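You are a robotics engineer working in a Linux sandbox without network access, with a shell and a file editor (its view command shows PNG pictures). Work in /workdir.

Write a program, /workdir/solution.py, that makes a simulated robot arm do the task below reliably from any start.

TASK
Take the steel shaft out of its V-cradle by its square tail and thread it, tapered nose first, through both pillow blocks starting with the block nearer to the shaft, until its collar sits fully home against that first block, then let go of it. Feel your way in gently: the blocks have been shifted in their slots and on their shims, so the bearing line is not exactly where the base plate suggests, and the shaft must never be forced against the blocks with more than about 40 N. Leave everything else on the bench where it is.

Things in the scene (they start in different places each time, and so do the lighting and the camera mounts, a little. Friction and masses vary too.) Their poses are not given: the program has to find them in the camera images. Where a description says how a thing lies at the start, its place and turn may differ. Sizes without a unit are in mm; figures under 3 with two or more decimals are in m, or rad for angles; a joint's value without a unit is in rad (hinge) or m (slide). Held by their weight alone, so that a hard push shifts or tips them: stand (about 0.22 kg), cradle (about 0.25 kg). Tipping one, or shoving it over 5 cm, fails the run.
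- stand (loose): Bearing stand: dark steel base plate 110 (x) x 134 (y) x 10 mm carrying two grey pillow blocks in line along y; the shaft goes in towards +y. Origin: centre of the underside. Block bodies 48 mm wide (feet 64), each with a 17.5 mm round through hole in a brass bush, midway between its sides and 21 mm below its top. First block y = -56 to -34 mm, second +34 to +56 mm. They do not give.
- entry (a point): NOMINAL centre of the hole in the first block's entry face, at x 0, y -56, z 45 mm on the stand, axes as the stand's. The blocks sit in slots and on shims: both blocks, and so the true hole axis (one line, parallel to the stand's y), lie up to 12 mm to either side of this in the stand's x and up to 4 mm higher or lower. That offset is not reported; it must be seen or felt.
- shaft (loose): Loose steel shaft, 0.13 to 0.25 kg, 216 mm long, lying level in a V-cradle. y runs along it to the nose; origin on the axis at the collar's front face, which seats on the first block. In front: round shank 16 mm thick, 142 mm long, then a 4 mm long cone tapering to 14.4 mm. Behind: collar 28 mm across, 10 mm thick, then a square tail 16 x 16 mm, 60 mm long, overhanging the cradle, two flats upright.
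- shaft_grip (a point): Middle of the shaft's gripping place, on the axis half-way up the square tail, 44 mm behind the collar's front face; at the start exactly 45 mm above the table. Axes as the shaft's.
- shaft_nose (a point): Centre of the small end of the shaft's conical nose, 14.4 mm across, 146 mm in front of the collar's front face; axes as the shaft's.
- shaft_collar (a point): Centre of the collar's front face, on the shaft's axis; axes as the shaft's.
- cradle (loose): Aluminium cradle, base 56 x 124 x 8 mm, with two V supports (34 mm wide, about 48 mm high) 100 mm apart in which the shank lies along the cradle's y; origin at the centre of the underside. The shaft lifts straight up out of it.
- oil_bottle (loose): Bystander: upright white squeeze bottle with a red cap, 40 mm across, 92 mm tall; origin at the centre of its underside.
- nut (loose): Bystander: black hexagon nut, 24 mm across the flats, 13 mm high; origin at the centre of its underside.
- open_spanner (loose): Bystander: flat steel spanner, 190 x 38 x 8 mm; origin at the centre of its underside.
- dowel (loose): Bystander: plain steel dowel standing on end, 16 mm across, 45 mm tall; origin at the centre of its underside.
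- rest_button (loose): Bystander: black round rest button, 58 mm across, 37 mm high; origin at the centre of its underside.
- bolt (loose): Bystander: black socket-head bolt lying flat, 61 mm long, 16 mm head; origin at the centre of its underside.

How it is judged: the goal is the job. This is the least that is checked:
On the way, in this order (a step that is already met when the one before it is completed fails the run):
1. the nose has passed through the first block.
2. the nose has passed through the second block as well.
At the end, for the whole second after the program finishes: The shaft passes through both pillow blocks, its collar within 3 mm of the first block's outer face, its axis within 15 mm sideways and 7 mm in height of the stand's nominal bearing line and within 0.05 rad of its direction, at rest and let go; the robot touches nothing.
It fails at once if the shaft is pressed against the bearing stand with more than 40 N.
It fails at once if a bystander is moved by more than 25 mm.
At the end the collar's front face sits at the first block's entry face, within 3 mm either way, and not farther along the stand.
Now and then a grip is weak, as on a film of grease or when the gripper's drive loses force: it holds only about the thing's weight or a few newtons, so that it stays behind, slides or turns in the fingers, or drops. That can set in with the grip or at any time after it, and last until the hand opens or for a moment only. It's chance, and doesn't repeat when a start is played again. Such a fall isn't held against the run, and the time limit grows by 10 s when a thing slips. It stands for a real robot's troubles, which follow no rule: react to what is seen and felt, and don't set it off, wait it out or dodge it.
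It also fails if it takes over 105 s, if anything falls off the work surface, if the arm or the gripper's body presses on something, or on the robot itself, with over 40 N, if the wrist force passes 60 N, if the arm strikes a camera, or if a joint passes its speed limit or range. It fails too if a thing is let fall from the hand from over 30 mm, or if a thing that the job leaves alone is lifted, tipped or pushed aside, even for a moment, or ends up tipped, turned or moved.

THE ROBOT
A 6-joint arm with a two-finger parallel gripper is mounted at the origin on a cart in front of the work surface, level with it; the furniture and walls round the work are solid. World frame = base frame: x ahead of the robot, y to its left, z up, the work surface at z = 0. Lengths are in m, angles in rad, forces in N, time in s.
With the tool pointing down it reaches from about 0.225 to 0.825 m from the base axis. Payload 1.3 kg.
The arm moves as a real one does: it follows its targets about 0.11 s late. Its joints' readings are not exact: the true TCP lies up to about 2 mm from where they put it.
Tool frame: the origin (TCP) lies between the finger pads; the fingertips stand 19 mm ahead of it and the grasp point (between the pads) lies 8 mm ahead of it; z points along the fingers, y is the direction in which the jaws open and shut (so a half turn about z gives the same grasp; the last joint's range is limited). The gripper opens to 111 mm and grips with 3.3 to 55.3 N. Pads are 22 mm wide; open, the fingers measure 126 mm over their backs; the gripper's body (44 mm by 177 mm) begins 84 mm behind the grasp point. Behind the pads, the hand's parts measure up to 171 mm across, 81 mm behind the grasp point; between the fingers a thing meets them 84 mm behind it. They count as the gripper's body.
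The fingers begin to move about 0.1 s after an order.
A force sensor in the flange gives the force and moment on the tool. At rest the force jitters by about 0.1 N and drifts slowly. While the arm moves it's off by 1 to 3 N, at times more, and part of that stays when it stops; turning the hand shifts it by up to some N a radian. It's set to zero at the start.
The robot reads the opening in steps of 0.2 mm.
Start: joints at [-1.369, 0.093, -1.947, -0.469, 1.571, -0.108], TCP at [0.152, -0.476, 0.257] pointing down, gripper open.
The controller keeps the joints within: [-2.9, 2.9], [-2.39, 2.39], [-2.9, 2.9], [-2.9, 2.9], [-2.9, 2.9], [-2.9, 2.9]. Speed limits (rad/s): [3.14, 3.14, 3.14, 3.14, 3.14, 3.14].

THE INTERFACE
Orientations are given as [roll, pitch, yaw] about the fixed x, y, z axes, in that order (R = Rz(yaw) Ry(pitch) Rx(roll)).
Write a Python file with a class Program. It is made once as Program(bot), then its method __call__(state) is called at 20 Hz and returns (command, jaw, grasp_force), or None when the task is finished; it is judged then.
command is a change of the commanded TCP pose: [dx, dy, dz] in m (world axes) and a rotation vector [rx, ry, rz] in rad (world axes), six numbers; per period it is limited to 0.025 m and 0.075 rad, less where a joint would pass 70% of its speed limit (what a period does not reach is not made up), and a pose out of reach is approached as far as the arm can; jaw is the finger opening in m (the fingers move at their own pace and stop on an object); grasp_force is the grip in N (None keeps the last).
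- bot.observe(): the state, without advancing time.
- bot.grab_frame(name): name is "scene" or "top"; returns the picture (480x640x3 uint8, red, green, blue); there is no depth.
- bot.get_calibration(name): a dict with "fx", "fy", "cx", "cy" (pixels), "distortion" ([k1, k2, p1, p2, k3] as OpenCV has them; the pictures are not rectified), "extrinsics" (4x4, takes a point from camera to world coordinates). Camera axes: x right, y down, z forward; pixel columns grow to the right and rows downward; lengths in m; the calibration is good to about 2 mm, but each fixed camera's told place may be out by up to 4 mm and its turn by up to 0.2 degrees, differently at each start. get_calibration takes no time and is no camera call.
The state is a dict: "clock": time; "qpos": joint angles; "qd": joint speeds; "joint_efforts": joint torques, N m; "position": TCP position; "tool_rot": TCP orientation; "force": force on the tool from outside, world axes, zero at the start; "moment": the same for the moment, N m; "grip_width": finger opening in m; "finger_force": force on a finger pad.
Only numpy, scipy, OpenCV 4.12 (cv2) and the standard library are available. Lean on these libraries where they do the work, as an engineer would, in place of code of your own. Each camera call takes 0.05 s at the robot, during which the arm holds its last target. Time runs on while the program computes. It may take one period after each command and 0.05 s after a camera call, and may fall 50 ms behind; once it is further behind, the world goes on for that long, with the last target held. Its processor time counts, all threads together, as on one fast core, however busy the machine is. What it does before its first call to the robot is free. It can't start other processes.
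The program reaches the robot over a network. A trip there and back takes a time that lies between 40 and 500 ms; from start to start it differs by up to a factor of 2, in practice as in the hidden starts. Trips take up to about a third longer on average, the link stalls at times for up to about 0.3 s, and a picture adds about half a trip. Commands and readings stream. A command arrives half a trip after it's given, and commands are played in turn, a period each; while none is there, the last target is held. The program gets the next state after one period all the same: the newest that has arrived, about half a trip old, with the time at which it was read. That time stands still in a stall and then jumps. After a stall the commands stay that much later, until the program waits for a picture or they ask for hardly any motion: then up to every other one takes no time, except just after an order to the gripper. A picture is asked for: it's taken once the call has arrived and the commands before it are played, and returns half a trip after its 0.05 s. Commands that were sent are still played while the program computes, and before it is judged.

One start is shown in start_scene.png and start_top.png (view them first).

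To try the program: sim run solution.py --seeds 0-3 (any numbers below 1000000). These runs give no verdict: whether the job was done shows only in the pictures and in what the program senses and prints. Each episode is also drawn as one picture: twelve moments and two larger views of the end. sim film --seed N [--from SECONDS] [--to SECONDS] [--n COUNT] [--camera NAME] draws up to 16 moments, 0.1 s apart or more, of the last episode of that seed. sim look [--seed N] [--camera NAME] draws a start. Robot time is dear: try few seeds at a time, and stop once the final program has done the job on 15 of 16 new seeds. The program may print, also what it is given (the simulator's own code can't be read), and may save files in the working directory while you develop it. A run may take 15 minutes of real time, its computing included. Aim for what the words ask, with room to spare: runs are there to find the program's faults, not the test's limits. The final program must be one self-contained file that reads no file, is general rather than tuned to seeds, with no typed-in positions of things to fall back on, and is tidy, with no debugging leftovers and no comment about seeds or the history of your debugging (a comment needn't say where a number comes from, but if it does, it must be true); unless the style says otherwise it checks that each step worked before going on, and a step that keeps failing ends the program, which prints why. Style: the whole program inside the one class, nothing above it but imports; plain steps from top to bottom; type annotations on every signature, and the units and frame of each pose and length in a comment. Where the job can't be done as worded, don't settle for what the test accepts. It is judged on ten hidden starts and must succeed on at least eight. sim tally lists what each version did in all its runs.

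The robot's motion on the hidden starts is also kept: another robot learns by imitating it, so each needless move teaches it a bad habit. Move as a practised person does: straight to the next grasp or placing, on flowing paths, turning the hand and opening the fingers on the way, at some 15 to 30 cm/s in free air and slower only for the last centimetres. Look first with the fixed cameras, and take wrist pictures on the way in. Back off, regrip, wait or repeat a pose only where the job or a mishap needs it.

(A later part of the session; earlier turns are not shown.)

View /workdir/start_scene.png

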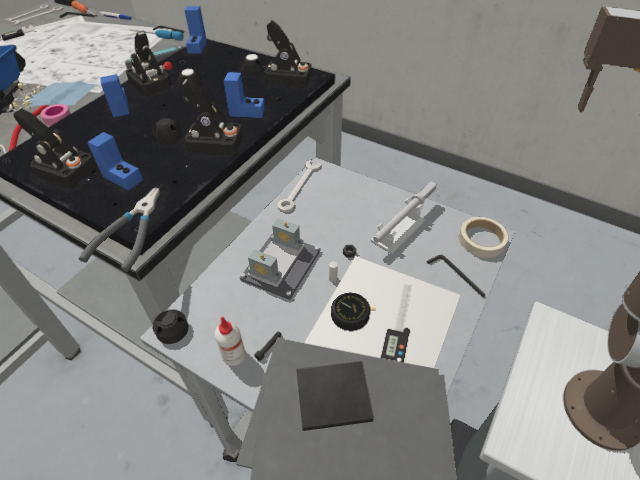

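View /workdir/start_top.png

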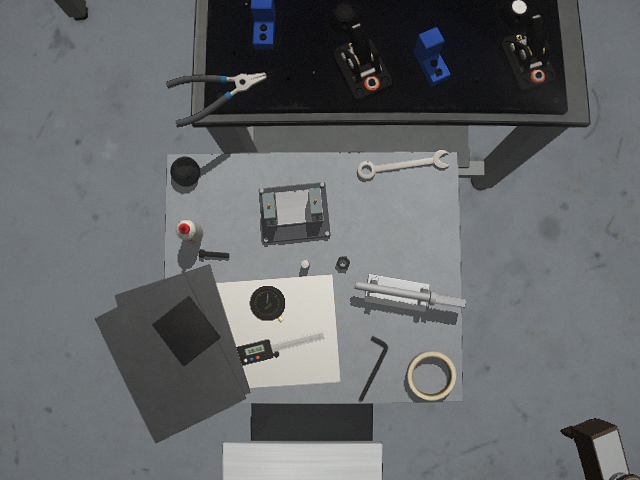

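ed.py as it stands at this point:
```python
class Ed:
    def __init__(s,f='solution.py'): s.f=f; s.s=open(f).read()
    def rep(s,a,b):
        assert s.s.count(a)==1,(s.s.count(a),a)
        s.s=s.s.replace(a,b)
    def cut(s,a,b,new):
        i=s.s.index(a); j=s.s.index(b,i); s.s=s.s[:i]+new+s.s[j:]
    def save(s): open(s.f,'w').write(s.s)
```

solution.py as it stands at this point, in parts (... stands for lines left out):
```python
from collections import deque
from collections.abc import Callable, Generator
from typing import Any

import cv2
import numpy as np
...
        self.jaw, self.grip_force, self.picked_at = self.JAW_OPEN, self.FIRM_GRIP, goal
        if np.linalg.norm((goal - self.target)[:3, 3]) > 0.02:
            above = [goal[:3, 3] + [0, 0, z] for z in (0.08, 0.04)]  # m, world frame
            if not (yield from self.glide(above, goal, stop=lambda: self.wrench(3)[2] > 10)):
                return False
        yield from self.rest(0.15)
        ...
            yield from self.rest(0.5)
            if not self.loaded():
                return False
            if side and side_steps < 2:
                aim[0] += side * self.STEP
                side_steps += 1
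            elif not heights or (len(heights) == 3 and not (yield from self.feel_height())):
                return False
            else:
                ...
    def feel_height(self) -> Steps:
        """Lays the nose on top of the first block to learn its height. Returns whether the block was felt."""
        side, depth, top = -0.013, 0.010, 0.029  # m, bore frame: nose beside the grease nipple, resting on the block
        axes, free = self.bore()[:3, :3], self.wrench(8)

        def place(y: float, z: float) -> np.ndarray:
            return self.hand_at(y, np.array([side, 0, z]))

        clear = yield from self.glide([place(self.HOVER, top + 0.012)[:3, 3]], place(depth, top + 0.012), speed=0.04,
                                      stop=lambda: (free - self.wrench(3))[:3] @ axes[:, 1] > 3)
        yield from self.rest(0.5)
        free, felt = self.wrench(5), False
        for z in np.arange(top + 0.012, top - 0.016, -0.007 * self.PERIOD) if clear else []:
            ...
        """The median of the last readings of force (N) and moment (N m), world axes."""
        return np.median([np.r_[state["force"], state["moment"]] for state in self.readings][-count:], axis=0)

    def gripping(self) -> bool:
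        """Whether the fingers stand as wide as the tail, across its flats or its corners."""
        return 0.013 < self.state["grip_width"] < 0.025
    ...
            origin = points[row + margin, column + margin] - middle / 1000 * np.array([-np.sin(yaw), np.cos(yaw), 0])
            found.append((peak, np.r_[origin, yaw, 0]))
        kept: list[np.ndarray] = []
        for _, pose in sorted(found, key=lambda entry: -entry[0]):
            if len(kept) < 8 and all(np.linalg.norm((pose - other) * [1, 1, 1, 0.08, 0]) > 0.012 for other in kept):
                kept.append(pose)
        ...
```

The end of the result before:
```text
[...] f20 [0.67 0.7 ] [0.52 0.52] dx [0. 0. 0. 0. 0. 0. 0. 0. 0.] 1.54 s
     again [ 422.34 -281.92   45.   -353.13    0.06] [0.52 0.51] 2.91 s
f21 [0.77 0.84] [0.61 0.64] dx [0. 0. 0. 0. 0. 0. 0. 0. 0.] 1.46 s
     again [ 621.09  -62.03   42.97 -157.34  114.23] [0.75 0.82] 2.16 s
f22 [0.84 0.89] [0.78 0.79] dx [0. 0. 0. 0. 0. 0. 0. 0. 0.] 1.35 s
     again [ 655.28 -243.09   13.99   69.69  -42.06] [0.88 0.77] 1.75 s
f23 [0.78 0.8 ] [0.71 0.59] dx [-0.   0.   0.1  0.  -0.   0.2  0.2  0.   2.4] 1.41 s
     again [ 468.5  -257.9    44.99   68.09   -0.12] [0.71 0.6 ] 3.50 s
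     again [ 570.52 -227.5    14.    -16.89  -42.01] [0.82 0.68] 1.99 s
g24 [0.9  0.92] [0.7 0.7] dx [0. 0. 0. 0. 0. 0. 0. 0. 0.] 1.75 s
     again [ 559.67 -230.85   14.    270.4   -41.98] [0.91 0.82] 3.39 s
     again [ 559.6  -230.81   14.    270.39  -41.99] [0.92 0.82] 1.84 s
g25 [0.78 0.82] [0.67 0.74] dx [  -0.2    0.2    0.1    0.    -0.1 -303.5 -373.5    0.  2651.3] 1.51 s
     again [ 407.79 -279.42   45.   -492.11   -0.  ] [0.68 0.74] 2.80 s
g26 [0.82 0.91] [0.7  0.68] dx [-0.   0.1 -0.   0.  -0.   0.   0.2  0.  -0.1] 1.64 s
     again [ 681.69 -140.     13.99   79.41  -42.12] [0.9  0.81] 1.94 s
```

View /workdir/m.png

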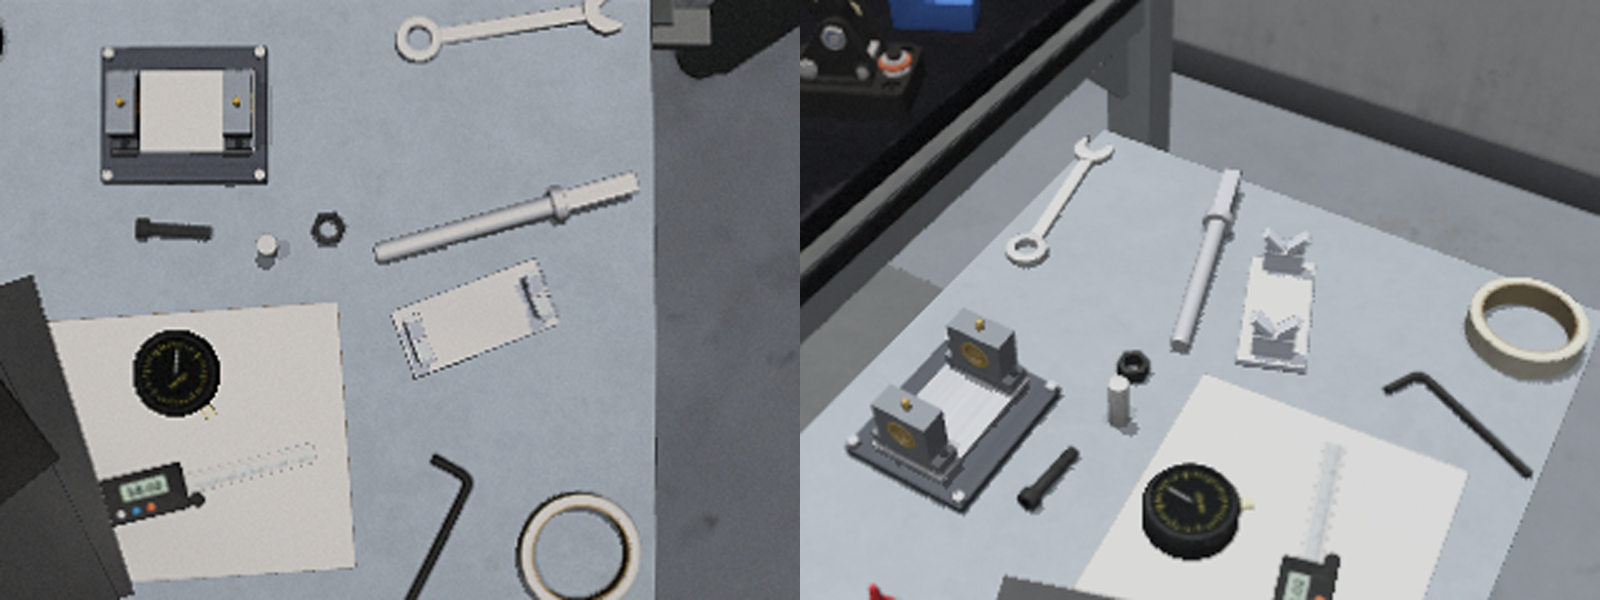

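```bash
cd /workdir && python3 - <<'E'
from ed import Ed
e=Ed()
e.rep('''            if side and side_steps < 2:
                aim[0] += side * self.STEP
                side_steps += 1
''','''            if side and side_steps in (0, side):
                aim[0] += side * self.STEP
                side_steps += side
''')
e.rep('''            if not (yield from self.glide(above, goal, stop=lambda: self.wrench(3)[2] > 10)):''','''            if not (yield from self.glide(above, goal, stop=self.bumped)):''')
e.rep('''        clear = yield from self.glide([place(self.HOVER, top + 0.012)[:3, 3]], place(depth, top + 0.012), speed=0.04,
                                      stop=lambda: (free - self.wrench(3))[:3] @ axes[:, 1] > 3)
''','''        def blocked() -> bool:
            return (self.free - self.wrench(3))[:3] @ axes[:, 1] > 3

        over = [place(self.HOVER, top + 0.012)[:3, 3]]  # m, world frame
        clear = yield from self.glide(over, place(depth, top + 0.012), speed=0.04, stop=blocked)
''')
e.rep("axes, free = self.bore()[:3, :3], self.wrench(8)","axes, self.free = self.bore()[:3, :3], self.wrench(8)")
e.rep('''    def gripping(self)''','''    def bumped(self) -> bool:
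        """Whether the hand has come down on something."""
        return self.wrench(3)[2] > 10

    def gripping(self)''')
e.rep("for _, pose in sorted(found, key=lambda entry: -entry[0]):","for _, pose in sorted(found, key=itemgetter(0), reverse=True):")
e.rep("from typing import Any\n","from operator import itemgetter\nfrom typing import Any\n")
e.save()
E
awk 'length>124{print FILENAME":"FNR": "length}' solution.py; sed -n 1,400p solution.py
```

```bash
cd /workdir && sed -n 400,790p solution.py
```

```text
solution.py:177: 135
solution.py:362: 127
solution.py:391: 126
solution.py:414: 130
solution.py:475: 126
solution.py:482: 126
solution.py:631: 127
solution.py:640: 141
solution.py:655: 126
solution.py:744: 126
solution.py:746: 125
solution.py:796: 138
solution.py:799: 140
solution.py:804: 133
solution.py:890: 135
from collections import deque
from collections.abc import Callable, Generator
from operator import itemgetter
from typing import Any

import cv2
import numpy as np
from scipy.interpolate import BSpline
from scipy.spatial.transform import Rotation


class Program:
    """Takes the shaft from its cradle and threads it through both pillow blocks.

    Lengths are in m, angles in rad, forces in N and times in s, unless a comment says otherwise.
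    A pose is a 4x4 matrix that takes points from the frame it describes to the world frame.
      shaft frame: origin at the centre of the collar's front face, y towards the nose, z up
      bore frame:  origin at the centre of the first block's entry hole, y into the blocks, z up
      depth:       y of the shaft's nose in the bore frame
    """

    Steps = Generator[tuple, None, Any]
    Faces = list[tuple[str, np.ndarray]]
    Polygons = list[tuple[int, slice]]

    PERIOD = 0.05

    # The arm: start joints (rad), link lengths (m), its servos' dry friction as a following error (rad).
    START_JOINTS = np.array([-1.3688, 0.0931, -1.9465, -0.4685, 1.5708, -0.1076])
    BASE, UPPER_ARM, FOREARM, WRIST, SIDE_STEP, TOOL = 0.20605, 0.41059, 0.33732, 0.15819, 0.0537, 0.20485
    FRICTION = np.array([0.0, 0.0068, 0.0053, 0.0023, 0.0, 0.0])
    INTEGRAL_TIME = 0.3

    # The shaft and the hand on it (m, shaft frame; N).
    NOSE = 0.146
    GRIP_POINT = np.array([0.0, -0.040, 0.0])
    TCP_POINT = GRIP_POINT + [0.0, 0.0, 0.008]
    DROOP = 0.003  # rad by which the shaft's weight turns it in the hand
    JAW_OPEN = 0.040
    FIRM_GRIP, LIGHT_GRIP = 55.0, 6.0

    # Depths (m, bore frame): where the nose waits to be photographed, and the two blocks' entry faces.
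    HOVER = -0.020
    GATES = (0.0, 0.090)
    OVERRUN = 0.023  # m: a slipping hand may run this far past the seat before its fingers must have met the collar
    CARRY_HEIGHT = 0.088  # m, world z of the shaft's axis: clear of the cradle, the dowel and the blocks
    STEP = 0.0016  # m: how far a nose that has met a block's face is moved for the next try

    # The estimate self.x (m and rad, world frame): each camera's error in place and turn (2 x 6);
    # the stand's x, y, yaw and its blocks' sideways and upward shift (stand frame);
    # the shaft's x, y, z, yaw and pitch.
    CAMERAS = ("top", "scene")
    REACH = np.array([[0.15, 0.9], [-0.55, 0.45]])  # m, world x and y ranges: where things are looked for
    STAND, SHAFT = slice(12, 17), slice(17, 22)
    COARSE, FINE = (1.3, 5.0), (0.8, 2.2)  # band-pass widths, pixels
    # How far a model fitted to each camera's picture may be off, pixels.
    FIT_ERROR = {"stand": (0.06, 0.06), "cradled": (0.3, 0.3), "loose": (0.2, 0.3)}
    STRIPS = 16  # facets round a cylinder
    EVEN_SHADING = 0.02  # weight of the penalty on uneven shading round a cylinder
    MISMATCH = 8.0  # grey levels: a place that is this far off the model counts half

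    def __init__(self, bot: Any) -> None:
        self.bot = bot
        self.state: dict = {}
        self.readings: deque = deque(maxlen=12)  # the latest states, without the repeats of a stalled link
        # Force and moment (N, N m, world axes) with the hand empty, and with the shaft held clear of everything.
        self.unloaded, self.free = np.zeros(6), np.zeros(6)
        self.jaw, self.grip_force = self.JAW_OPEN, self.FIRM_GRIP
        self.target = self.forward(self.START_JOINTS)  # TCP pose wanted, world frame
        self.sent = self.target.copy()  # TCP pose commanded, with the lead for friction, world frame
        self.joints: deque = deque([self.START_JOINTS], maxlen=8)  # latest joint angles wanted, rad
        self.sliding, self.lead, self.clock = np.zeros(6), np.zeros(6), 0.0
        self.picked_at = self.target.copy()  # TCP pose of the last grasp, world frame
        self.in_hand = np.eye(4)  # shaft pose in the tool frame
        self.in_cradle = np.zeros(5)  # the shaft's part of self.x when it last lay in its cradle
        self.turned = False  # whether the shaft enters at the +y end of the stand as fitted
        self.calibration = {name: bot.get_calibration(name) for name in self.CAMERAS}
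        self.frames: dict[str, np.ndarray] = {}
        self.x = np.zeros(22)
        self.cov = np.diag(np.square(2 * ([0.0025] * 3 + [0.0018] * 3) + [0.05, 0.05, 0.04, 0.003, 0.003] + [0.05] * 5))
        self.steps = self.job()

    def __call__(self, state: dict) -> tuple | None:
        self.state = state
        if not self.readings or state["clock"] > self.readings[-1]["clock"]:
            self.readings.append(state)
        try:
            return next(self.steps, None)
        except RuntimeError as reason:
            print(f"Stopped: {reason}")
            return None

    # ------------------------------------------------------------------ the job

    def job(self) -> Steps:
        self.look(*self.CAMERAS)
        self.find_stand()
        self.find_cradled_shaft()
        self.turned = np.linalg.solve(self.body_pose("stand", self.x), np.r_[self.x[17:20], 1])[1] > 0
        self.check_way_in()
        for _ in range(6):
            held = yield from self.grasp()
            if held and not self.in_bore():
                held = yield from self.carry()
            seated = held and (yield from self.thread())
            if seated:
                yield from self.let_go()
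                self.look(*self.CAMERAS)
                self.follow_stand(shoved=False)
                if not self.gap_seen():
                    return
            elif self.gripping() and not self.in_bore():
                barely_moved = np.linalg.norm((self.target - self.picked_at)[:3, 3]) < 0.015
                yield from self.set_down()
                if barely_moved:
                    print("The grip is weak: gripping again.")
                    yield from self.open_hand()
                    continue
            print("The shaft is not home yet: finding it again.")
            last_held = self.target
            yield from self.stand_back()
            self.look(*self.CAMERAS)
            self.follow_stand(shoved=True)
            self.find_loose_shaft(last_held)
            if np.linalg.norm(self.x[17:20] - self.bore()[:3, 3]) < 0.0015:
                return
        raise RuntimeError("the shaft could not be brought home in six grasps")

    def grasp(self) -> Steps:
        """Comes down on the shaft's tail and grips it. Returns whether the grip is firm."""
        shaft = self.body_pose("shaft", self.x)
        goal = shaft @ self.frame(self.TCP_POINT, -np.pi / 2) @ np.diag([1.0, -1, -1, 1])  # TCP, world frame
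        goal[2, 3] = max(goal[2, 3], 0.0235)  # m, world z: keeps the fingertips off the bench
        self.jaw, self.grip_force, self.picked_at = self.JAW_OPEN, self.FIRM_GRIP, goal
        if np.linalg.norm((goal - self.target)[:3, 3]) > 0.02:
            above = [goal[:3, 3] + [0, 0, z] for z in (0.08, 0.04)]  # m, world frame
            if not (yield from self.glide(above, goal, stop=self.bumped)):
                return False
        yield from self.rest(0.15)
        yield from self.close_hand()
        # The pads centre the tail and square it up; its height and pitch stay as they were.
        seen = np.linalg.solve(self.hand(), shaft)
        along = seen[:3, 1] * [1, 0, 1] / np.hypot(seen[0, 1], seen[2, 1])
        self.in_hand[:3] = np.c_[[0, -1, 0], along, np.cross([0, -1, 0], along), seen[:3, 3] * [1, 0, 1]]
        self.in_hand = self.pitched(self.in_hand, -self.DROOP)
        self.free = self.unloaded - [0, 0, 1.9, 0, 0, 0]  # N, a shaft of middling weight
        return self.firm()

    def carry(self) -> Steps:
        """Lifts the shaft and brings its nose up to the first block. Returns whether it stayed in the hand."""
        start, behind = self.target[:3, 3], self.hand_at(self.HOVER - 0.035)[:3, 3]  # m, world frame
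        side, ahead, _ = self.bore()[:3, :3].T
        # Rising a little backwards makes a nose that stays behind drag in a way that cannot be taken for weight.
        lifted = start - 0.007 * (self.target @ self.in_hand)[:3, 1]  # m, world frame
        if abs((behind - start) @ side) < 0.03 and behind[2] - start[2] > 0.015:
            via = [np.r_[lifted[:2], behind[2]]]
        else:
            lifted[2] = behind[2] = start[2] + max(self.CARRY_HEIGHT - (self.target @ self.in_hand)[2, 3], 0.025)
            across = lifted + 0.7 * (behind - lifted - max((behind - lifted) @ ahead, 0) * ahead)
            via = [(start + lifted) / 2, lifted, across, behind]
        aloft = set()  # times of the readings since lift-off

        def slipped() -> bool:
            if aloft or self.state["position"][2] > start[2] + 0.005:
                aloft.add(self.state["clock"])
            return not self.firm() or (len(aloft) > 2 and not self.loaded(min(len(aloft), 9)))

        return (yield from self.present(via, 0.28, slipped))

    def present(self, via: list[np.ndarray], speed: float, stop: Callable[[], bool] | None = None) -> Steps:
        """Brings the nose up to the first block by the via points (m, world frame) and photographs it there.

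        It arrives creeping along the bore, so that the joints' play lies as it will on entering.
        Returns whether the shaft is still held as it should be.
        """
        via = via + [self.hand_at(self.HOVER - back)[:3, 3] for back in (0.026, 0.010)]
        if not (yield from self.glide(via, self.hand_at(self.HOVER), speed, careful=0.025, creep=0.010, turn=(0.25, 0.75), stop=stop)):
            return False
        yield from self.rest(0.1)
        if not self.loaded():
            return False
        self.look("top")
        self.follow_stand(shoved=False)
        self.measure_hold()
        return True

    def thread(self) -> Steps:
        """Feeds the shaft through both blocks, feeling for a hole that it misses. Returns whether the collar seated."""
        aim = np.zeros(3)  # m, bore frame: how far the holes have been felt to lie from where they were seen
        tilt = np.zeros(2)  # m, x and z of the bore frame: offset of the nose at the second block
        heights = [0.0, self.STEP, -self.STEP]  # m, bore frame: still to try at the first block
        tilts = list(self.STEP * np.array([(0, 1), (1, 0), (-1, 0), (0, -1)]))  # still to try at the second
        side_steps, speed = 0, 0.015 if self.in_bore() else 0.035
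        while True:
            reached = yield from self.push(aim, tilt, speed)
            if not self.gripping() or reached > self.NOSE - 0.006:
                return self.gripping() and reached < self.NOSE + self.OVERRUN
            print(f"The nose was stopped at a depth of {1000 * reached:.1f} mm.")
            if reached > 0.03:
                if not tilts or not self.firm():
                    return False
                tilt, speed = tilts.pop(0), 0.015
                yield from self.glide([], self.hand_at(reached - 0.012, aim, tilt), speed=0.03)
                continue
            side = self.side_of_hole()
            yield from self.glide([], self.hand_at(self.HOVER, aim), speed=0.05)
            yield from self.rest(0.5)
            if not self.loaded():
                return False
            if side and side_steps in (0, side):
                aim[0] += side * self.STEP
                side_steps += side
            elif not heights or (len(heights) == 3 and not (yield from self.feel_height())):
                return False
            else:
                aim, side_steps = np.array([0, 0, heights.pop(0)]), 0

    def push(self, aim: np.ndarray, tilt: np.ndarray, top_speed: float) -> Steps:
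        """Feeds the shaft along the bore until it is stopped, shifting aim (m, bore frame) away from side forces.

        Returns the depth reached (m).
        """
        axes = self.bore()[:3, :3]
        start, speed, drag, leaning = self.target, 0.0, 0.0, 0
        first = depth = reached = self.depth(start)
        for tick in range(600):
            reached = self.depth(self.hand())
            face = next((gate for gate in self.GATES if reached < gate + 0.003), self.NOSE)  # depth of the next contact
            if reached < -0.005:
                self.free = self.wrench(12)
            force = (self.wrench(5) - self.free)[:3] @ axes  # N, bore frame
            if reached < face - 0.005:
                drag = np.clip(-force[1], 0, 2.4)
            stopped = (self.free - self.wrench(3))[:3] @ axes[:, 1] > (drag + 1.6 if reached > face - 0.005 else 4.0)
            # A nose that is nearly right slides in over its cone when it is leant on for a moment.
            leaning += stopped
            blocked = stopped and (face == self.NOSE or leaning > 12)
            slipped = not self.gripping() or (reached < -0.003 and not self.loaded())
            if blocked or slipped or reached > self.NOSE + self.OVERRUN:
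                break
            if reached > 0.002:
                aim += np.clip(0.001 * (force - np.clip(force, -0.6, 0.6)), -0.002, 0.002) * [1, 0, 1] * self.PERIOD
            # The base joint coasts through its backlash on any but the gentlest braking, so speed changes slowly.
            creep = 0.005 if face == self.NOSE else 0.009
            limit = np.sqrt(creep ** 2 + 2 * 0.02 * max(face - 0.003 - depth, 0))
            limit = min(limit, 0.010 if face == 0 or -force[1] > 1.2 else top_speed)
            speed = min(limit, speed + 0.03 * self.PERIOD)
            depth = min(depth, reached) if stopped else max(depth, reached) + speed * self.PERIOD
            begun = self.frame((depth - first) * axes[:, 1]) @ start
            yield self.command(self.between(begun, self.hand_at(depth, aim, tilt), self.ease(tick / 12)))
        yield self.command(self.frame(min(reached - depth, 0) * axes[:, 1]) @ self.target)
        return reached

    def feel_height(self) -> Steps:
        """Lays the nose on top of the first block to learn its height. Returns whether the block was felt."""
        side, depth, top = -0.013, 0.010, 0.029  # m, bore frame: nose beside the grease nipple, resting on the block
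        axes, self.free = self.bore()[:3, :3], self.wrench(8)

        def place(y: float, z: float) -> np.ndarray:
            return self.hand_at(y, np.array([side, 0, z]))

        def blocked() -> bool:
            return (self.free - self.wrench(3))[:3] @ axes[:, 1] > 3

        over = [place(self.HOVER, top + 0.012)[:3, 3]]  # m, world frame
        clear = yield from self.glide(over, place(depth, top + 0.012), speed=0.04, stop=blocked)
        yield from self.rest(0.5)
        free, felt = self.wrench(5), False
        for z in np.arange(top + 0.012, top - 0.016, -0.007 * self.PERIOD) if clear else []:
            yield self.command(place(depth, z))
            moment = (self.wrench(3) - free)[3:] @ axes[:, 0]
            if felt := moment > 0.08:
                # The wrist and the pads give about 1 mm at the nose for every 0.13 N m.
                error = top - moment / 130 - self.nose(self.hand())[2]
                # A small error is the cameras'; a larger one means that the shaft has turned in the fingers.
                shift = np.clip(error, -0.001, 0.001)
                turn = (error - shift) / (self.NOSE - self.GRIP_POINT[1])
                self.in_hand = self.pitched(self.in_hand @ self.frame([0, 0, shift]), turn)
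                break
        raised = self.target[:3, 3] + [0, 0, 0.012]  # m, world frame
        away = [raised, raised - (self.depth(self.target) - self.HOVER + 0.02) * axes[:, 1]]
        return (yield from self.present(away, 0.1)) and felt

    def set_down(self) -> Steps:
        """Lowers a shaft that has slipped until it lies on something: back where it was taken from, if that is near."""
        goal = self.target.copy()
        if np.linalg.norm((goal - self.picked_at)[:2, 3]) < 0.04:
            goal = self.picked_at.copy()
        else:
            goal[2, 3] = 0.0245  # m, world z of the TCP with the collar on the bench

        def landed() -> bool:
            if not self.loaded():
                self.grip_force = self.LIGHT_GRIP  # the nose is down: let the tail turn in the fingers
            return not self.gripping() or (self.wrench(3) - self.unloaded)[2] > (10.0 if self.firm() else 3.5)

        yield from self.glide([np.r_[goal[:2, 3], self.target[2, 3]]], goal, speed=0.03, turn=(0.0, 0.4), stop=landed)

    def let_go(self) -> Steps:
        """Opens the hand and takes it up and back, just off the seated shaft's tail."""
        back = -self.bore()[:3, 1]
        # Opening frees the strain with which the arm leans on the collar; drawing back then keeps the hand still.
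        yield from self.open_hand(0.012 * back)
        up = self.target[:3, 3] + [0, 0, 0.06]  # m, world frame
        yield from self.glide([up], self.frame([-0.02, 0, 0.08] + 0.08 * back) @ self.target)

    def stand_back(self) -> Steps:
        """Opens the hand and takes it, and its shadow, out of the cameras' way."""
        yield from self.open_hand()
        up = [self.target[:3, 3] + [0, 0, z] for z in (0.06, 0.12)]  # m, world frame
        yield from self.glide(up, self.forward(self.START_JOINTS), turn=(0.2, 0.9))

    def close_hand(self) -> Steps:
        """Closes the fingers until they grip firmly or have had time to, noting the empty hand's load on the way."""
        self.jaw, touching = 0.0, 0
        for _ in range(40):
            if self.state["grip_width"] > 0.03:
                self.unloaded = self.wrench(5)
            yield self.command(self.target)
            touching += self.state["finger_force"] > 1
            if touching > (2 if self.firm() else 9):
                return

    def open_hand(self, shift: Any = (0.0, 0.0, 0.0)) -> Steps:
        """Opens the fingers, and moves the TCP by shift (m, world frame) just as they leave the tail."""
        self.jaw, start = self.JAW_OPEN, self.target
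        for tick in range(40):
            if self.state["grip_width"] > 0.03:
                return
            yield self.command(start if tick < 2 else self.frame(shift) @ start)
        raise RuntimeError("the gripper does not open")

    # ------------------------------------------------------------------ what the hand knows

    def hand(self) -> np.ndarray:
        """The measured TCP pose, world frame."""
        pose = self.frame(self.state["position"])
        pose[:3, :3] = Rotation.from_euler("xyz", self.state["tool_rot"]).as_matrix()
        return pose

    def wrench(self, count: int) -> np.ndarray:
        """The median of the last readings of force (N) and moment (N m), world axes."""
        return np.median([np.r_[state["force"], state["moment"]] for state in self.readings][-count:], axis=0)

    def bumped(self) -> bool:
        """Whether the hand has come down on something."""
        return self.wrench(3)[2] > 10

    def gripping(self) -> bool:
        """Whether the fingers stand as wide as the tail, across its flats or its corners."""
        return 0.013 < self.state["grip_width"] < 0.025

    def firm(self) -> bool:
        """Whether the fingers press on the tail about as hard as they should."""
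        return self.gripping() and self.state["finger_force"] > self.FIRM_GRIP / 2

    def loaded(self, count: int = 9) -> bool:
        """Whether the shaft overhangs the hand, by the mean moment of the last readings.

        The lightest shaft gives 0.09 N m and one that rests on its nose none; braking takes off 0.1 N m per m/s2.
        """
        times, places, moments = (np.array([state[key] for state in self.readings]) for key in ("clock", "position", "moment"))
        side, ahead, _ = (self.target @ self.in_hand)[:3, :3].T
        braking = max(-2 * np.polyfit(times[-9:] - times[-1], places[-9:] @ ahead, 2)[0], 0)
        return self.firm() and (self.unloaded[3:] - moments[-count:].mean(0)) @ side + 0.1 * braking > 0.035

    def side_of_hole(self) -> int:
        """The side of the hole (sign of x, bore frame; 0 if unclear) from a nose that is pressed against its rim.

        The moment about z, less the share of side forces that the moment about y reveals, tells where the nose touches.
        """
        wrench = np.mean([np.r_[state["force"], state["moment"]] for state in self.readings][-9:], axis=0) - self.free
        force, moment = wrench.reshape(2, 3) @ self.bore()[:3, :3]
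        lever = (self.NOSE - self.GRIP_POINT[1]) / (self.TOOL + 0.008)
        touch = (moment[2] - lever * moment[1]) / min(force[1], -2.0)  # m, x of the shaft frame
        return -int(np.sign(touch)) if abs(touch) > 0.002 else 0

    def in_bore(self) -> bool:
        """Whether the held shaft's nose is inside the first block or beyond."""
        x, y, z = self.nose(self.target)
        return y > 0.004 and np.hypot(x, z) < 0.012

    def bore(self) -> np.ndarray:
        """The pose of the bore frame, world frame."""
        entry = [self.x[15], 0.056 if self.turned else -0.056, 0.045 + self.x[16]]  # m, stand frame
        return self.body_pose("stand", self.x) @ self.frame(entry, np.pi * self.turned)

    def hand_at(self, depth: float, aim: Any = (0.0, 0.0, 0.0), tilt: Any = (0.0, 0.0)) -> np.ndarray:
        """The TCP pose (world frame) that holds the shaft at a depth (m) on the bore's line.

        The line is shifted by aim (m, bore frame) and swung about the entry to pass the second block tilt (m, x and z) aside.
        """
        line = self.bore() @ self.frame(aim, -tilt[0] / self.GATES[1], tilt[1] / self.GATES[1])
        return line @ self.frame([0, depth - self.NOSE, 0]) @ np.linalg.inv(self.in_hand)

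    def nose(self, hand: np.ndarray) -> np.ndarray:
        """The held shaft's nose (m, bore frame) for a TCP pose in the world frame."""
        return np.linalg.solve(self.bore(), hand @ self.in_hand @ [0, self.NOSE, 0, 1])[:3]

    def depth(self, hand: np.ndarray) -> float:
```

```text
    def depth(self, hand: np.ndarray) -> float:
        """The held shaft's depth (m) for a TCP pose in the world frame."""
        return self.nose(hand)[1]

    def pitched(self, shaft: np.ndarray, angle: float) -> np.ndarray:
        """A shaft pose (any frame) turned nose up about the grip by an angle (rad)."""
        return shaft @ self.frame(self.GRIP_POINT, 0, angle) @ self.frame(-self.GRIP_POINT)

    # ------------------------------------------------------------------ moving

    def glide(self, via: list[np.ndarray], goal: np.ndarray, speed: float = 0.28, careful: float = 0.0, creep: float = 0.0,
              turn: tuple[float, float] = (0.0, 0.85), stop: Callable[[], bool] | None = None) -> Steps:
        """Moves the TCP to a pose (world frame) on a curve shaped by the via points (m, world frame).

        It goes slowly over the first careful metres, creeps over the last creep metres and turns over the given share of the way.
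        Returns False if stop() cut the move short.
        """
        start = self.target
        points = np.array([start[:3, 3], *(via or [(start + goal)[:3, 3] / 2]), goal[:3, 3]])
        curve = BSpline(np.r_[0, 0, np.linspace(0, 1, len(points) - 1), 1, 1], points, 2)(np.linspace(0, 1, 400))
        arc = np.r_[0, np.cumsum(np.linalg.norm(np.diff(curve, axis=0), axis=1) + 1e-9)]
        angle = Rotation.from_matrix(goal[:3, :3] @ start[:3, :3].T).magnitude()
        speed = min(speed, 0.6 * arc[-1] * (turn[1] - turn[0]) / max(angle, 1e-3))
        rising = np.minimum(1.2 * arc, 0.06 ** 2 + 1.2 * np.maximum(arc - careful, 0))
        pace = np.sqrt(np.minimum(np.minimum(rising, 0.5 * (arc[-1] - arc)), speed ** 2))
        if creep:
            pace = np.minimum(pace, 0.012 + 3.5 * np.maximum(arc[-1] - creep - arc, 0))
        times = np.r_[0, np.cumsum(2 * np.diff(arc) / (pace[1:] + pace[:-1]))]
        shares = np.interp(self.PERIOD * np.arange(-4, times[-1] / self.PERIOD + 6), times, arc / arc[-1])

        def pose_at(share: float) -> np.ndarray:
            pose = self.between(start, goal, self.ease((share - turn[0]) / (turn[1] - turn[0])))
            pose[:3, 3] = [np.interp(share * arc[-1], arc, column) for column in curve.T]
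            return pose

        done = step = 0.0
        for share in np.convolve(shares, np.full(6, 1 / 6), "valid"):
            if stop and stop():
                for braking in (0.6, 0.3, 0.1):
                    done += braking * step
                    yield self.command(pose_at(done))
                return False
            done, step = share, share - done
            yield self.command(pose_at(done))
        return True

    def rest(self, duration: float) -> Steps:
        for _ in range(round(duration / self.PERIOD)):
            yield self.command(self.target)

    def command(self, pose: np.ndarray) -> tuple:
        """One period's order towards a TCP pose (world frame).

        A joint that has to reverse sticks until its servo's integrator has crossed the friction band.
        self.sliding follows where in that band (-1 to 1) each integrator stands, and the rest of the way
        is given at once, as a lead that fades at the integrator's rate.
        """
        joints, measured = self.inverse(pose), self.state["qpos"]
        error = np.clip(measured, np.min(self.joints, axis=0), np.max(self.joints, axis=0)) - measured
        elapsed, self.clock = self.state["clock"] - self.clock, self.state["clock"]
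        drifted = np.clip(self.sliding + error * elapsed / (self.INTEGRAL_TIME * np.maximum(self.FRICTION, 1e-3)), -1, 1)
        wanted = (joints - self.joints[-1]) / 1e-4 + (error - np.clip(error, -2e-4, 2e-4)) / 4e-3
        self.sliding = np.clip(drifted + wanted, -1, 1)
        self.lead = self.lead * np.exp(-self.PERIOD / self.INTEGRAL_TIME) + self.FRICTION * (self.sliding - drifted)
        sent = self.forward(joints + self.lead)
        step = np.r_[(sent - self.sent)[:3, 3], Rotation.from_matrix(sent[:3, :3] @ self.sent[:3, :3].T).as_rotvec()]
        self.target, self.sent = pose, sent
        self.joints.append(joints)
        return step, self.jaw, self.grip_force

    def forward(self, q: np.ndarray) -> np.ndarray:
        """The TCP pose (world frame) for joint angles (rad)."""
        slopes = np.cumsum([q[1], -q[2], q[3]])
        links = np.array([self.UPPER_ARM, self.FOREARM, self.WRIST])
        wrist = self.frame([links @ np.sin(slopes), self.SIDE_STEP, self.BASE + links @ np.cos(slopes)])
        wrist[:3, :3] = Rotation.from_euler("YXZ", [slopes[2] - np.pi / 2, q[4] - np.pi / 2, -q[5]]).as_matrix() * [1, -1, -1]
        return self.frame([0, 0, 0], q[0]) @ wrist @ self.frame([0, 0, self.TOOL])

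    def inverse(self, pose: np.ndarray) -> np.ndarray:
        """The joint angles (rad, elbow up) for a TCP pose (world frame)."""
        x, y, z = pose[:3, 3] - self.TOOL * pose[:3, 2]
        swing = np.arctan2(y, x) - np.arcsin(self.SIDE_STEP / np.hypot(x, y))
        tilt, lean, twist = Rotation.from_matrix((self.frame([0, 0, 0], -swing) @ pose)[:3, :3] * [1, -1, -1]).as_euler("YXZ")
        out = np.sqrt(x * x + y * y - self.SIDE_STEP ** 2) - self.WRIST * np.cos(tilt)
        up = z - self.BASE + self.WRIST * np.sin(tilt)
        cosine = (out ** 2 + up ** 2 - self.UPPER_ARM ** 2 - self.FOREARM ** 2) / (2 * self.UPPER_ARM * self.FOREARM)
        if abs(cosine) > 1 or abs(twist) > 2.85:
            raise RuntimeError("the pose needed is out of the arm's reach")
        bend = np.arccos(cosine)
        shoulder = np.arctan2(out, up) - np.arctan2(self.FOREARM * np.sin(bend), self.UPPER_ARM + self.FOREARM * cosine)
        return np.array([swing, shoulder, -bend, tilt + np.pi / 2 - shoulder - bend, lean + np.pi / 2, -twist])

    @staticmethod
    def frame(position: Any, yaw: float = 0.0, pitch: float = 0.0) -> np.ndarray:
        """A pose from a position (m), a turn about z and a rise of the y axis (rad)."""
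        c, s, cp, sp = np.cos(yaw), np.sin(yaw), np.cos(pitch), np.sin(pitch)
        x, y, z = position
        return np.array([[c, -s * cp, s * sp, x], [s, c * cp, -c * sp, y], [0, sp, cp, z], [0, 0, 0, 1]])

    @staticmethod
    def between(start: np.ndarray, end: np.ndarray, share: float) -> np.ndarray:
        """The pose a share of the way from one pose to another (world frame)."""
        pose = start + share * (end - start)
        turn = Rotation.from_matrix(end[:3, :3] @ start[:3, :3].T).as_rotvec()
        pose[:3, :3] = Rotation.from_rotvec(share * turn).as_matrix() @ start[:3, :3]
        return pose

    @staticmethod
    def ease(share: float) -> float:
        return (1 - np.cos(np.pi * np.clip(share, 0, 1))) / 2

    @staticmethod
    def numbers(pose: np.ndarray) -> np.ndarray:
        """A shaft pose as x, y, z (m), yaw and pitch (rad), world frame."""
        return np.r_[pose[:3, 3], np.arctan2(-pose[0, 1], pose[1, 1]), np.arcsin(pose[2, 1])]

    # ------------------------------------------------------------------ finding things

    def look(self, *cameras: str) -> None:
        self.frames = {name: self.bot.grab_frame(name) for name in cameras}
        self.state = self.bot.observe()

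    def find_stand(self) -> None:
        """Finds the dark plate with its bright shim from above, then fits the whole stand in both pictures."""
        image, points = self.overhead(0.012, self.REACH, 0.004)
        u, v = np.mgrid[-22:23, -22:23] * 4.0  # mm from the template's centre
        best = (-1.0,)
        for yaw in np.arange(-np.pi / 2, np.pi / 2, 0.06):
            x, y = abs(u * np.cos(yaw) + v * np.sin(yaw)), abs(v * np.cos(yaw) - u * np.sin(yaw))
            template = np.where((x < 33) & (y < 57), np.where(y < 34, 1.4, 0.8), 0) - ((x < 55) & (y < 67))
            scores = cv2.matchTemplate(image, cv2.GaussianBlur(np.float32(template), (0, 0), 0.7), cv2.TM_CCOEFF_NORMED)
            _, score, _, (column, row) = cv2.minMaxLoc(scores)
            best = max(best, (score, *points[row + 22, column + 22, :2], yaw))
        self.choose("stand", self.STAND, [(*best[1:], shift, 0) for shift in np.linspace(-0.01, 0.01, 5)], ["top"], 5)
        if self.fit("stand", 8).min() < 0.45:
            raise RuntimeError("the bearing stand was not found in the pictures")

    def follow_stand(self, shoved: bool) -> None:
        """Updates the stand's place and turn from the top picture: it is light, and creeps or may have been shoved."""
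        place, before = slice(12, 15), self.x.copy()
        if shoved:
            self.choose("stand", 14, before[14] + np.linspace(-0.2, 0.2, 11), ["top"], 12)
            rows = self.sensitivity(self.model("stand", "top")[2]).mean(1)[12:14]
            self.x[12:14] += np.linalg.solve(rows.T, self.slide("stand", "top", 12)[1])
        for sigmas in [self.COARSE] * (1 + shoved) + [self.FINE] * 2:
            information, pull, fit = self.compare("stand", "top", sigmas)
            self.x[place] += np.linalg.solve(information[place, place], pull[place])
        if fit < 0.35:
            self.x = before

    def find_cradled_shaft(self) -> None:
        """Finds the shaft, level and 45 mm up in its cradle."""
        outlined = self.shaft_candidates(0.045, self.REACH, cradled=True)[0]
        self.expect(self.SHAFT, outlined, [0.05, 0.05, 1e-4, 0.03, 1e-3])
        if self.fit("cradled", 3).mean() < 0.35:
            raise RuntimeError("the shaft was not found in its cradle")
        self.in_cradle = self.x[self.SHAFT].copy()

    def check_way_in(self) -> None:
        """Stops if the dowel stands where the collar and the fingers must pass: it is as tall as the bore is high."""
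        x, y = np.mgrid[-35:36, -230:-5] / 1000  # m, bore frame
        points = np.dstack([x, y, 0 * x, 1 + 0 * x]) @ self.bore()[:3].T
        points[..., 2] = 0.045
        grey = np.float32(cv2.cvtColor(self.frames["top"], cv2.COLOR_RGB2GRAY))
        image = cv2.remap(grey, np.float32(self.project("top", points, self.x)), None, cv2.INTER_LINEAR)
        # Its top is a disc that is brighter all over than the bench and than everything on a ring round it.
        radius = np.hypot(*np.mgrid[-13:14, -13:14])
        disc, ring = cv2.erode(image, np.uint8(radius < 5)), cv2.dilate(image, np.uint8(abs(radius - 12) < 1))
        if (disc - np.maximum(ring, np.median(image)))[abs(x) < 0.019].max() > 15:
            raise RuntimeError("the dowel stands on the bearing line, so the shaft cannot go in without knocking it over")

    def measure_hold(self) -> None:
        """Measures from above how the shaft lies sideways in the hand, and corrects self.in_hand if it shows clearly.

        Its shadow often hugs one side, so its line is taken mainly from the shading across the shank.
        """
        shaft = self.hand() @ self.in_hand
        x, y = np.mgrid[-20:20.1:0.25, 15:135:0.5]  # mm, shaft frame
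        uv = self.project("top", np.c_[x.ravel(), y.ravel(), 0 * x.ravel()] / 1000 @ shaft[:3, :3].T + shaft[:3, 3], self.x)
        # Every pixel's own place on the shaft: together they sample its cross-section finely.
        pixels, first = np.unique(np.int32(np.round(uv)), axis=0, return_index=True)
        off_centre = (pixels - uv[first]) @ np.linalg.inv([(uv[x.shape[1]] - uv[0]) / 0.25, (uv[1] - uv[0]) / 0.5])
        x, y = x.flat[first] + off_centre[:, 0], y.flat[first] + off_centre[:, 1]
        grey = self.frames["top"][np.clip(pixels[:, 1], 0, 479), np.clip(pixels[:, 0], 0, 639)].mean(1)
        offsets = np.arange(-11, 11.01, 0.1)  # mm, shaft frame
        at_nose, slope = np.meshgrid(offsets, np.arange(-0.03, 0.03, 0.001))
        cost = np.zeros_like(slope)
        for middle in (30, 60, 90, 120):  # mm, shaft frame
            piece = abs(y - middle) < 15
            for outline in (False, True):
                misfit = self.shading_misfit(x[piece] - offsets[:, None], grey[piece], outline)
                cost += np.interp(at_nose + slope * (middle - 1000 * self.NOSE), offsets, misfit) / 8
        best = cost.argmin()
        if cost.flat[best] < -0.8:
            lean = 0.0005 * shaft[0, 0]  # m, shaft frame: the ridge leans towards the lamps, mostly beyond the bench
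            nose = self.frame([at_nose.flat[best] / 1000 - lean, self.NOSE, 0], -slope.flat[best])  # shaft frame
            self.in_hand = self.in_hand @ nose @ self.frame([0, -self.NOSE, 0])

    @staticmethod
    def shading_misfit(across: np.ndarray, grey: np.ndarray, outline: bool) -> np.ndarray:
        """How badly grey values match a lit 16 mm cylinder, for each row of distances from its axis (mm).

        The measure is the logarithm of the share left unexplained: of the ridge alone, or out to beyond the outline.
        """
        inside, sine = np.clip((8 - abs(across)) / 1.9 + 0.5, 0, 1), np.clip(across / 8, -0.97, 0.97)
        terms = [inside * np.sqrt(1 - sine ** 2), np.exp(-(across / 1.3) ** 2 / 2), inside]  # diffuse, highlight, ambient
        if outline:
            terms += [inside * sine, (1 - inside) * (across > 0), (1 - inside) * (across < 0)]  # side light, backgrounds
        basis, weight = np.dstack(terms), np.clip(((9.8 if outline else 6.0) - abs(across)) / 0.5, 0, 1)
        weighted = basis.transpose(0, 2, 1) * weight[:, None]
        levels = np.linalg.solve(weighted @ basis + 1e-4 * np.eye(len(terms)), weighted @ grey[:, None])
        left = (weight * (grey - (basis @ levels)[..., 0]) ** 2).sum(1)
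        spread = (weight * (grey - (weight @ grey / weight.sum(1))[:, None]) ** 2).sum(1)
        ridge = (levels[:, 0, 0] > 0) & (levels[:, :2, 0].sum(1) > 10)
        return np.where(ridge, np.log((left + 1) / (spread + 1)), 0)

    def gap_seen(self) -> bool:
        """Whether the pictures clearly show the collar short of the block. In the hand's shadow they may show nothing."""
        gaps = np.arange(0, 0.03, 0.002)  # m, along the bore
        options = [self.numbers(self.bore() @ self.frame([0, -gap, 0])) for gap in gaps]
        scores = self.choose("loose", self.SHAFT, options, self.CAMERAS, 0)
        return gaps[scores.argmax()] > 0.003 and scores.max() > max(0.35, 1.05 * scores[0])

    def find_loose_shaft(self, last_held: np.ndarray) -> None:
        """Finds the shaft near the TCP pose (world frame) that last held it: on the bench, in the cradle or partly in."""
        heading = -last_held[:2, 0]
        middle = last_held[:2, 3] + 0.08 * heading  # m, world x and y
        outlined = self.shaft_candidates(0.03, middle[:, None] + [-0.27, 0.27], cradled=False)
        outlined = [pose for pose in outlined if heading @ [-np.sin(pose[3]), np.cos(pose[3])] > 0.3]
        # The ways it may lie, as the collar's height (m, world z) and pitch: on the bench, level in the cradle, propped up.
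        bench, cradle = (0.014, -0.042), (0.045, 0.0)
        propped = [(z, (nose - z) / self.NOSE) for z in (0.022, 0.034, 0.046, 0.058) for nose in np.arange(0.008, 0.07, 0.015)]
        eye, options = self.calibration["top"]["extrinsics"][:3, 3], [self.in_cradle]
        for level in outlined[:3]:
            ray = (level[:3] - eye) / (level[2] - eye[2])  # world frame; the collar stays on this ray of the top camera
            options += [np.r_[eye + ray * (z - eye[2]), level[3], pitch]
                        for z, pitch in [bench, cradle] + propped if z - 0.07 * pitch > 0.005]
        # In the first block alone its tail sags by the bore's play.
        for depth in np.arange(0.012, self.NOSE + 0.004, 0.007):
            for sag in (0.0,) if depth > self.GATES[1] + 0.004 else (0.06, 0.15):
                options.append(self.numbers(self.bore() @ self.frame([0, 0.011, 0], 0, sag) @ self.frame([0, depth - 0.011 - self.NOSE, 0])))
        self.choose("loose", self.SHAFT, options, self.CAMERAS, 3)
        self.expect(self.SHAFT, self.x[self.SHAFT], [0.01, 0.01, 0.004, 0.03, 0.03])
        self.fit("loose", 3)
        if np.linalg.norm((self.x[self.SHAFT] - self.in_cradle) * [1, 1, 1, self.NOSE, 0]) < 0.02:
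            return self.find_cradled_shaft()
        # Where it lies on something known, that fixes its height and pitch better than the pictures do.
        pose = self.x[self.SHAFT].copy()
        for (z, pitch), low, high in ((bench, 0.0, 0.020), (cradle, 0.040, 0.050)):
            if low < pose[2] < high and abs(pose[4] - pitch) < 0.06:
                pose[[2, 4]] = z, pitch
        self.expect(self.SHAFT, pose, [0.01, 0.01, 1e-4, 0.03, 1e-3])
        if self.fit("loose", 2).mean() < 0.3:
            raise RuntimeError("the shaft was not found again")
        shaft = np.linalg.solve(self.bore(), self.body_pose("shaft", self.x))  # bore frame
        miss = shaft[:3, 3] - shaft[:3, 1] * shaft[1, 3] / shaft[1, 1]  # m, bore frame: where its axis crosses the entry face
        depth = (shaft @ [0, self.NOSE, 0, 1])[1]
        if depth > 0.004 and np.linalg.norm(miss) < 0.009:
            through = self.frame([0, depth - self.NOSE, 0]) if depth > self.GATES[1] + 0.004 else self.frame(-miss) @ shaft
            self.x[self.SHAFT] = self.numbers(self.bore() @ through)

    def overhead(self, height: float, window: np.ndarray, grid: float) -> tuple[np.ndarray, np.ndarray]:
        """The top picture as a grey map of a level plane, and the map's points (all m, world frame)."""
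        x, y = np.meshgrid(np.arange(*window[0], grid), np.arange(*window[1], grid), indexing="ij")
        points = np.dstack([x, y, np.full_like(x, height)])
        grey = cv2.GaussianBlur(cv2.cvtColor(self.frames["top"], cv2.COLOR_RGB2GRAY), (0, 0), 250 * grid)
        return cv2.remap(np.float32(grey), np.float32(self.project("top", points, self.x)), None, cv2.INTER_LINEAR), points

    def shaft_candidates(self, height: float, window: np.ndarray, cradled: bool) -> list[np.ndarray]:
        """Level poses at a height in a window (m, world frame) that follow the top picture's edges, best first."""
        grid, margin, middle = 0.0025, 45, 38  # m; map cells; mm, shaft frame
        # What the picture should show where: kind, x, y (mm, shaft frame).
        shank, tail = np.arange(6, 142, 12), np.arange(-64, -12, 10)
        shaft = [("side", x, y) for x in (-8, 8) for y in (*shank, *tail)] + 3 * [("side", -14, -5), ("side", 14, -5)]
        shaft += [("end", x, y) for x in (-4, 0, 4) for y in (-70, -10, 0, 146)]
        shaft += [("end", x, y) for x in (-11, 11) for y in (-10, 0)]
        shaft += [("smooth", x, y) for x in (-3, 3) for y in shank[1:]] + 2 * [("flat", 0, y) for y in tail[1:]]
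        base = [("side", x, y) for x in (-28, 28) for y in range(5, 120, 8)]
        base += 2 * [("end", x, y) for x in (-24, -18, 18, 24) for y in (-1, 123)]
        h, w = np.array(self.overhead(height, window, grid)[0].shape) - 2 * margin
        yaws = np.arange(0, np.pi, 0.045)
        scores = np.zeros((len(yaws), 2, h, w), np.int16)
        for level, marks in [(0.008, base)] * cradled + [(height, shaft)]:
            image, points = self.overhead(level, window, grid)
            dx, dy = (cv2.Sobel(image, -1, *order, scale=1 / 8) / (0.04 * (image + 20)) for order in ((0, 1), (1, 0)))
            dark = np.clip(100 - image, 0, 40).astype(np.int16)
            offsets = (np.array([mark[1:] for mark in marks]) - [0, middle]) / 1000 / grid
            for c, s, both_ways in zip(np.cos(yaws), np.sin(yaws), scores):
                across = np.int16(cv2.convertScaleAbs(cv2.addWeighted(dx, c, dy, s, 0), alpha=40))
                along = np.int16(cv2.convertScaleAbs(cv2.addWeighted(dx, -s, dy, c, 0), alpha=40))
                side, smooth = np.clip(across - along, -40, 40), -np.minimum(along, 40) - dark
                maps = {"side": side, "end": -side, "smooth": smooth, "flat": smooth - np.minimum(across, 40)}
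                for sign, score in zip((1, -1), both_ways):
                    cells = np.round(sign * offsets @ [[c, s], [-s, c]]).astype(int) + margin
                    for (kind, _, _), (i, j) in zip(marks, cells):
                        score += maps[kind][i:i + h, j:j + w]
        found = []
        for yaw, score in zip((yaws[:, None] - [0, np.pi]).flat, scores.reshape(-1, h, w)):
            _, peak, _, (column, row) = cv2.minMaxLoc(score)
            origin = points[row + margin, column + margin] - middle / 1000 * np.array([-np.sin(yaw), np.cos(yaw), 0])
            found.append((peak, np.r_[origin, yaw, 0]))
        kept: list[np.ndarray] = []
        for _, pose in sorted(found, key=itemgetter(0), reverse=True):
            if len(kept) < 8 and all(np.linalg.norm((pose - other) * [1, 1, 1, 0.08, 0]) > 0.012 for other in kept):
                kept.append(pose)
        return kept

    # ------------------------------------------------------------------ fitting models to the pictures

    def expect(self, part: slice, values: Any, spread: list[float]) -> None:
        """Starts a part of the estimate afresh from values and standard deviations (m and rad)."""
        self.x[part] = values
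        self.cov[part, :] = self.cov[:, part] = 0
        self.cov[part, part] = np.diag(np.square(spread))

    def choose(self, body: str, part: slice | int, options: Any, cameras: Any, reach: int) -> np.ndarray:
        """Sets a part of the estimate to the option that explains the pictures best. Returns every option's score."""
        scores = np.zeros(len(options))
        for i, option in enumerate(options):
            self.x[part] = option
            scores[i] = np.mean([self.slide(body, camera, reach)[0] for camera in cameras])
        self.x[part] = options[scores.argmax()]
        return scores

    def fit(self, body: str, reach: int) -> np.ndarray:
        """Updates the estimate from a body that lies within reach (pixels) of it in both pictures.

        Returns the share of each picture's detail that the model explains.
        """
        prior, known = self.x.copy(), np.linalg.inv(self.cov)
        shifts = np.concatenate([self.slide(body, camera, reach)[1] for camera in self.CAMERAS])
        rows = np.vstack([self.sensitivity(self.model(body, camera)[2]).mean(1).T for camera in self.CAMERAS])
        noise = np.diag(np.repeat(5 * np.array(self.FIT_ERROR[body]), 2) ** 2)
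        self.x = prior + self.cov @ rows.T @ np.linalg.solve(rows @ self.cov @ rows.T + noise, shifts)
        for sigmas in [self.COARSE] * 2 + [self.FINE] * 3:
            information, pull, fits = map(np.array, zip(*(self.compare(body, camera, sigmas) for camera in self.CAMERAS)))
            self.cov = np.linalg.inv(known + information.sum(0))
            self.x = self.x + self.cov @ (pull.sum(0) + known @ (prior - self.x))
        return fits

    def slide(self, body: str, camera: str, reach: int) -> tuple[float, np.ndarray]:
        """The best share of detail explained on sliding the model by up to reach pixels, and that shift (pixels)."""
        sigmas = (1.0, 3.0)
        names, polygons, pixels = self.model(body, camera)
        corner, size, mask, basis, stiffness = self.render(names, polygons, pixels(self.x), sigmas, self.hidden(body, camera))
        image = self.patch(camera, corner - reach, size + 2 * reach, sigmas)
        windows = np.lib.stride_tricks.sliding_window_view(image, (2 * reach + 1,) * 2, (0, 1))[mask].reshape(len(basis), -1)
        sums = basis.T @ windows
        explained = (sums * np.linalg.solve(basis.T @ basis + stiffness, sums)).sum(0).reshape(2, -1).sum(0)
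        score = explained / (np.einsum("ij,ij->j", windows, windows).reshape(2, -1).sum(0) + 4 * mask.size)
        row, column = divmod(score.argmax(), 2 * reach + 1)
        return score.max(), np.array([column, row]) - reach

    def compare(self, body: str, camera: str, sigmas: tuple[float, float]) -> tuple[np.ndarray, np.ndarray, float]:
        """One picture's normal equations for self.x, and the share of its detail explained.

        The faces' colours are solved for, and places that do not match (shadows, clutter) count for less.
        """
        names, polygons, pixels = self.model(body, camera)
        uv = pixels(self.x)
        corner, size, mask, basis, stiffness = self.render(names, polygons, uv, sigmas, self.hidden(body, camera))
        full = self.patch(camera, corner, size, sigmas)
        image, basis = full[mask], basis.astype(float)
        weight, energy = np.ones(len(basis)), np.zeros(mask.shape, np.float32)
        for _ in range(3):
            to_colours = np.linalg.solve(basis.T * weight @ basis + stiffness, basis.T * weight)
            colours = to_colours @ image
            residual = image - basis @ colours
            energy[mask] = (residual ** 2).sum(1)
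            weight = 1 / (1 + cv2.GaussianBlur(energy, (0, 0), 1.5)[mask] / self.MISMATCH ** 2)
        # The estimate can move the model in the picture in only a few ways; redraw it nudged along each.
        motion = self.sensitivity(pixels).reshape(len(self.x), -1) / np.sqrt(len(uv))
        typical = np.full(len(self.x), 0.01)
        typical[[14, 20, 21]] = 0.2
        _, strength, modes = np.linalg.svd(motion * typical[:, None], full_matrices=False)
        modes = modes[strength > 0.015 * strength[0]]
        slopes = np.zeros((*mask.shape, 2, len(modes)), np.float32)
        for k, mode in enumerate(modes):
            nudge = 0.3 * np.sqrt(len(uv)) * mode.reshape(-1, 2)
            ahead, behind = (self.paint(polygons, uv - corner + sign * nudge, size) for sign in (1, -1))
            rows, columns = np.nonzero(ahead != behind)
            change = colours[ahead[rows, columns]] - colours[behind[rows, columns]]
            np.add.at(slopes[..., k], (rows // 4, columns // 4), np.float32(change / (16 * 0.6)))
        slopes = self.band(slopes.reshape(*mask.shape, -1), sigmas, 0.25)[mask]
        slopes = (slopes - basis @ (to_colours @ slopes)).reshape(-1, len(modes))
        weighted = slopes.T * np.repeat(weight, 2) / 100
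        normal = weighted @ slopes + 1e-3 * np.eye(len(modes))
        noise = np.linalg.inv(normal) + self.FIT_ERROR[body][self.CAMERAS.index(camera)] ** 2 * np.eye(len(modes))
        gain = motion @ modes.T @ np.linalg.inv(noise)
        shift = np.linalg.solve(normal, weighted @ residual.ravel())
        return gain @ modes @ motion.T, gain @ shift, 1 - (residual ** 2).sum() / (image ** 2).sum()
```

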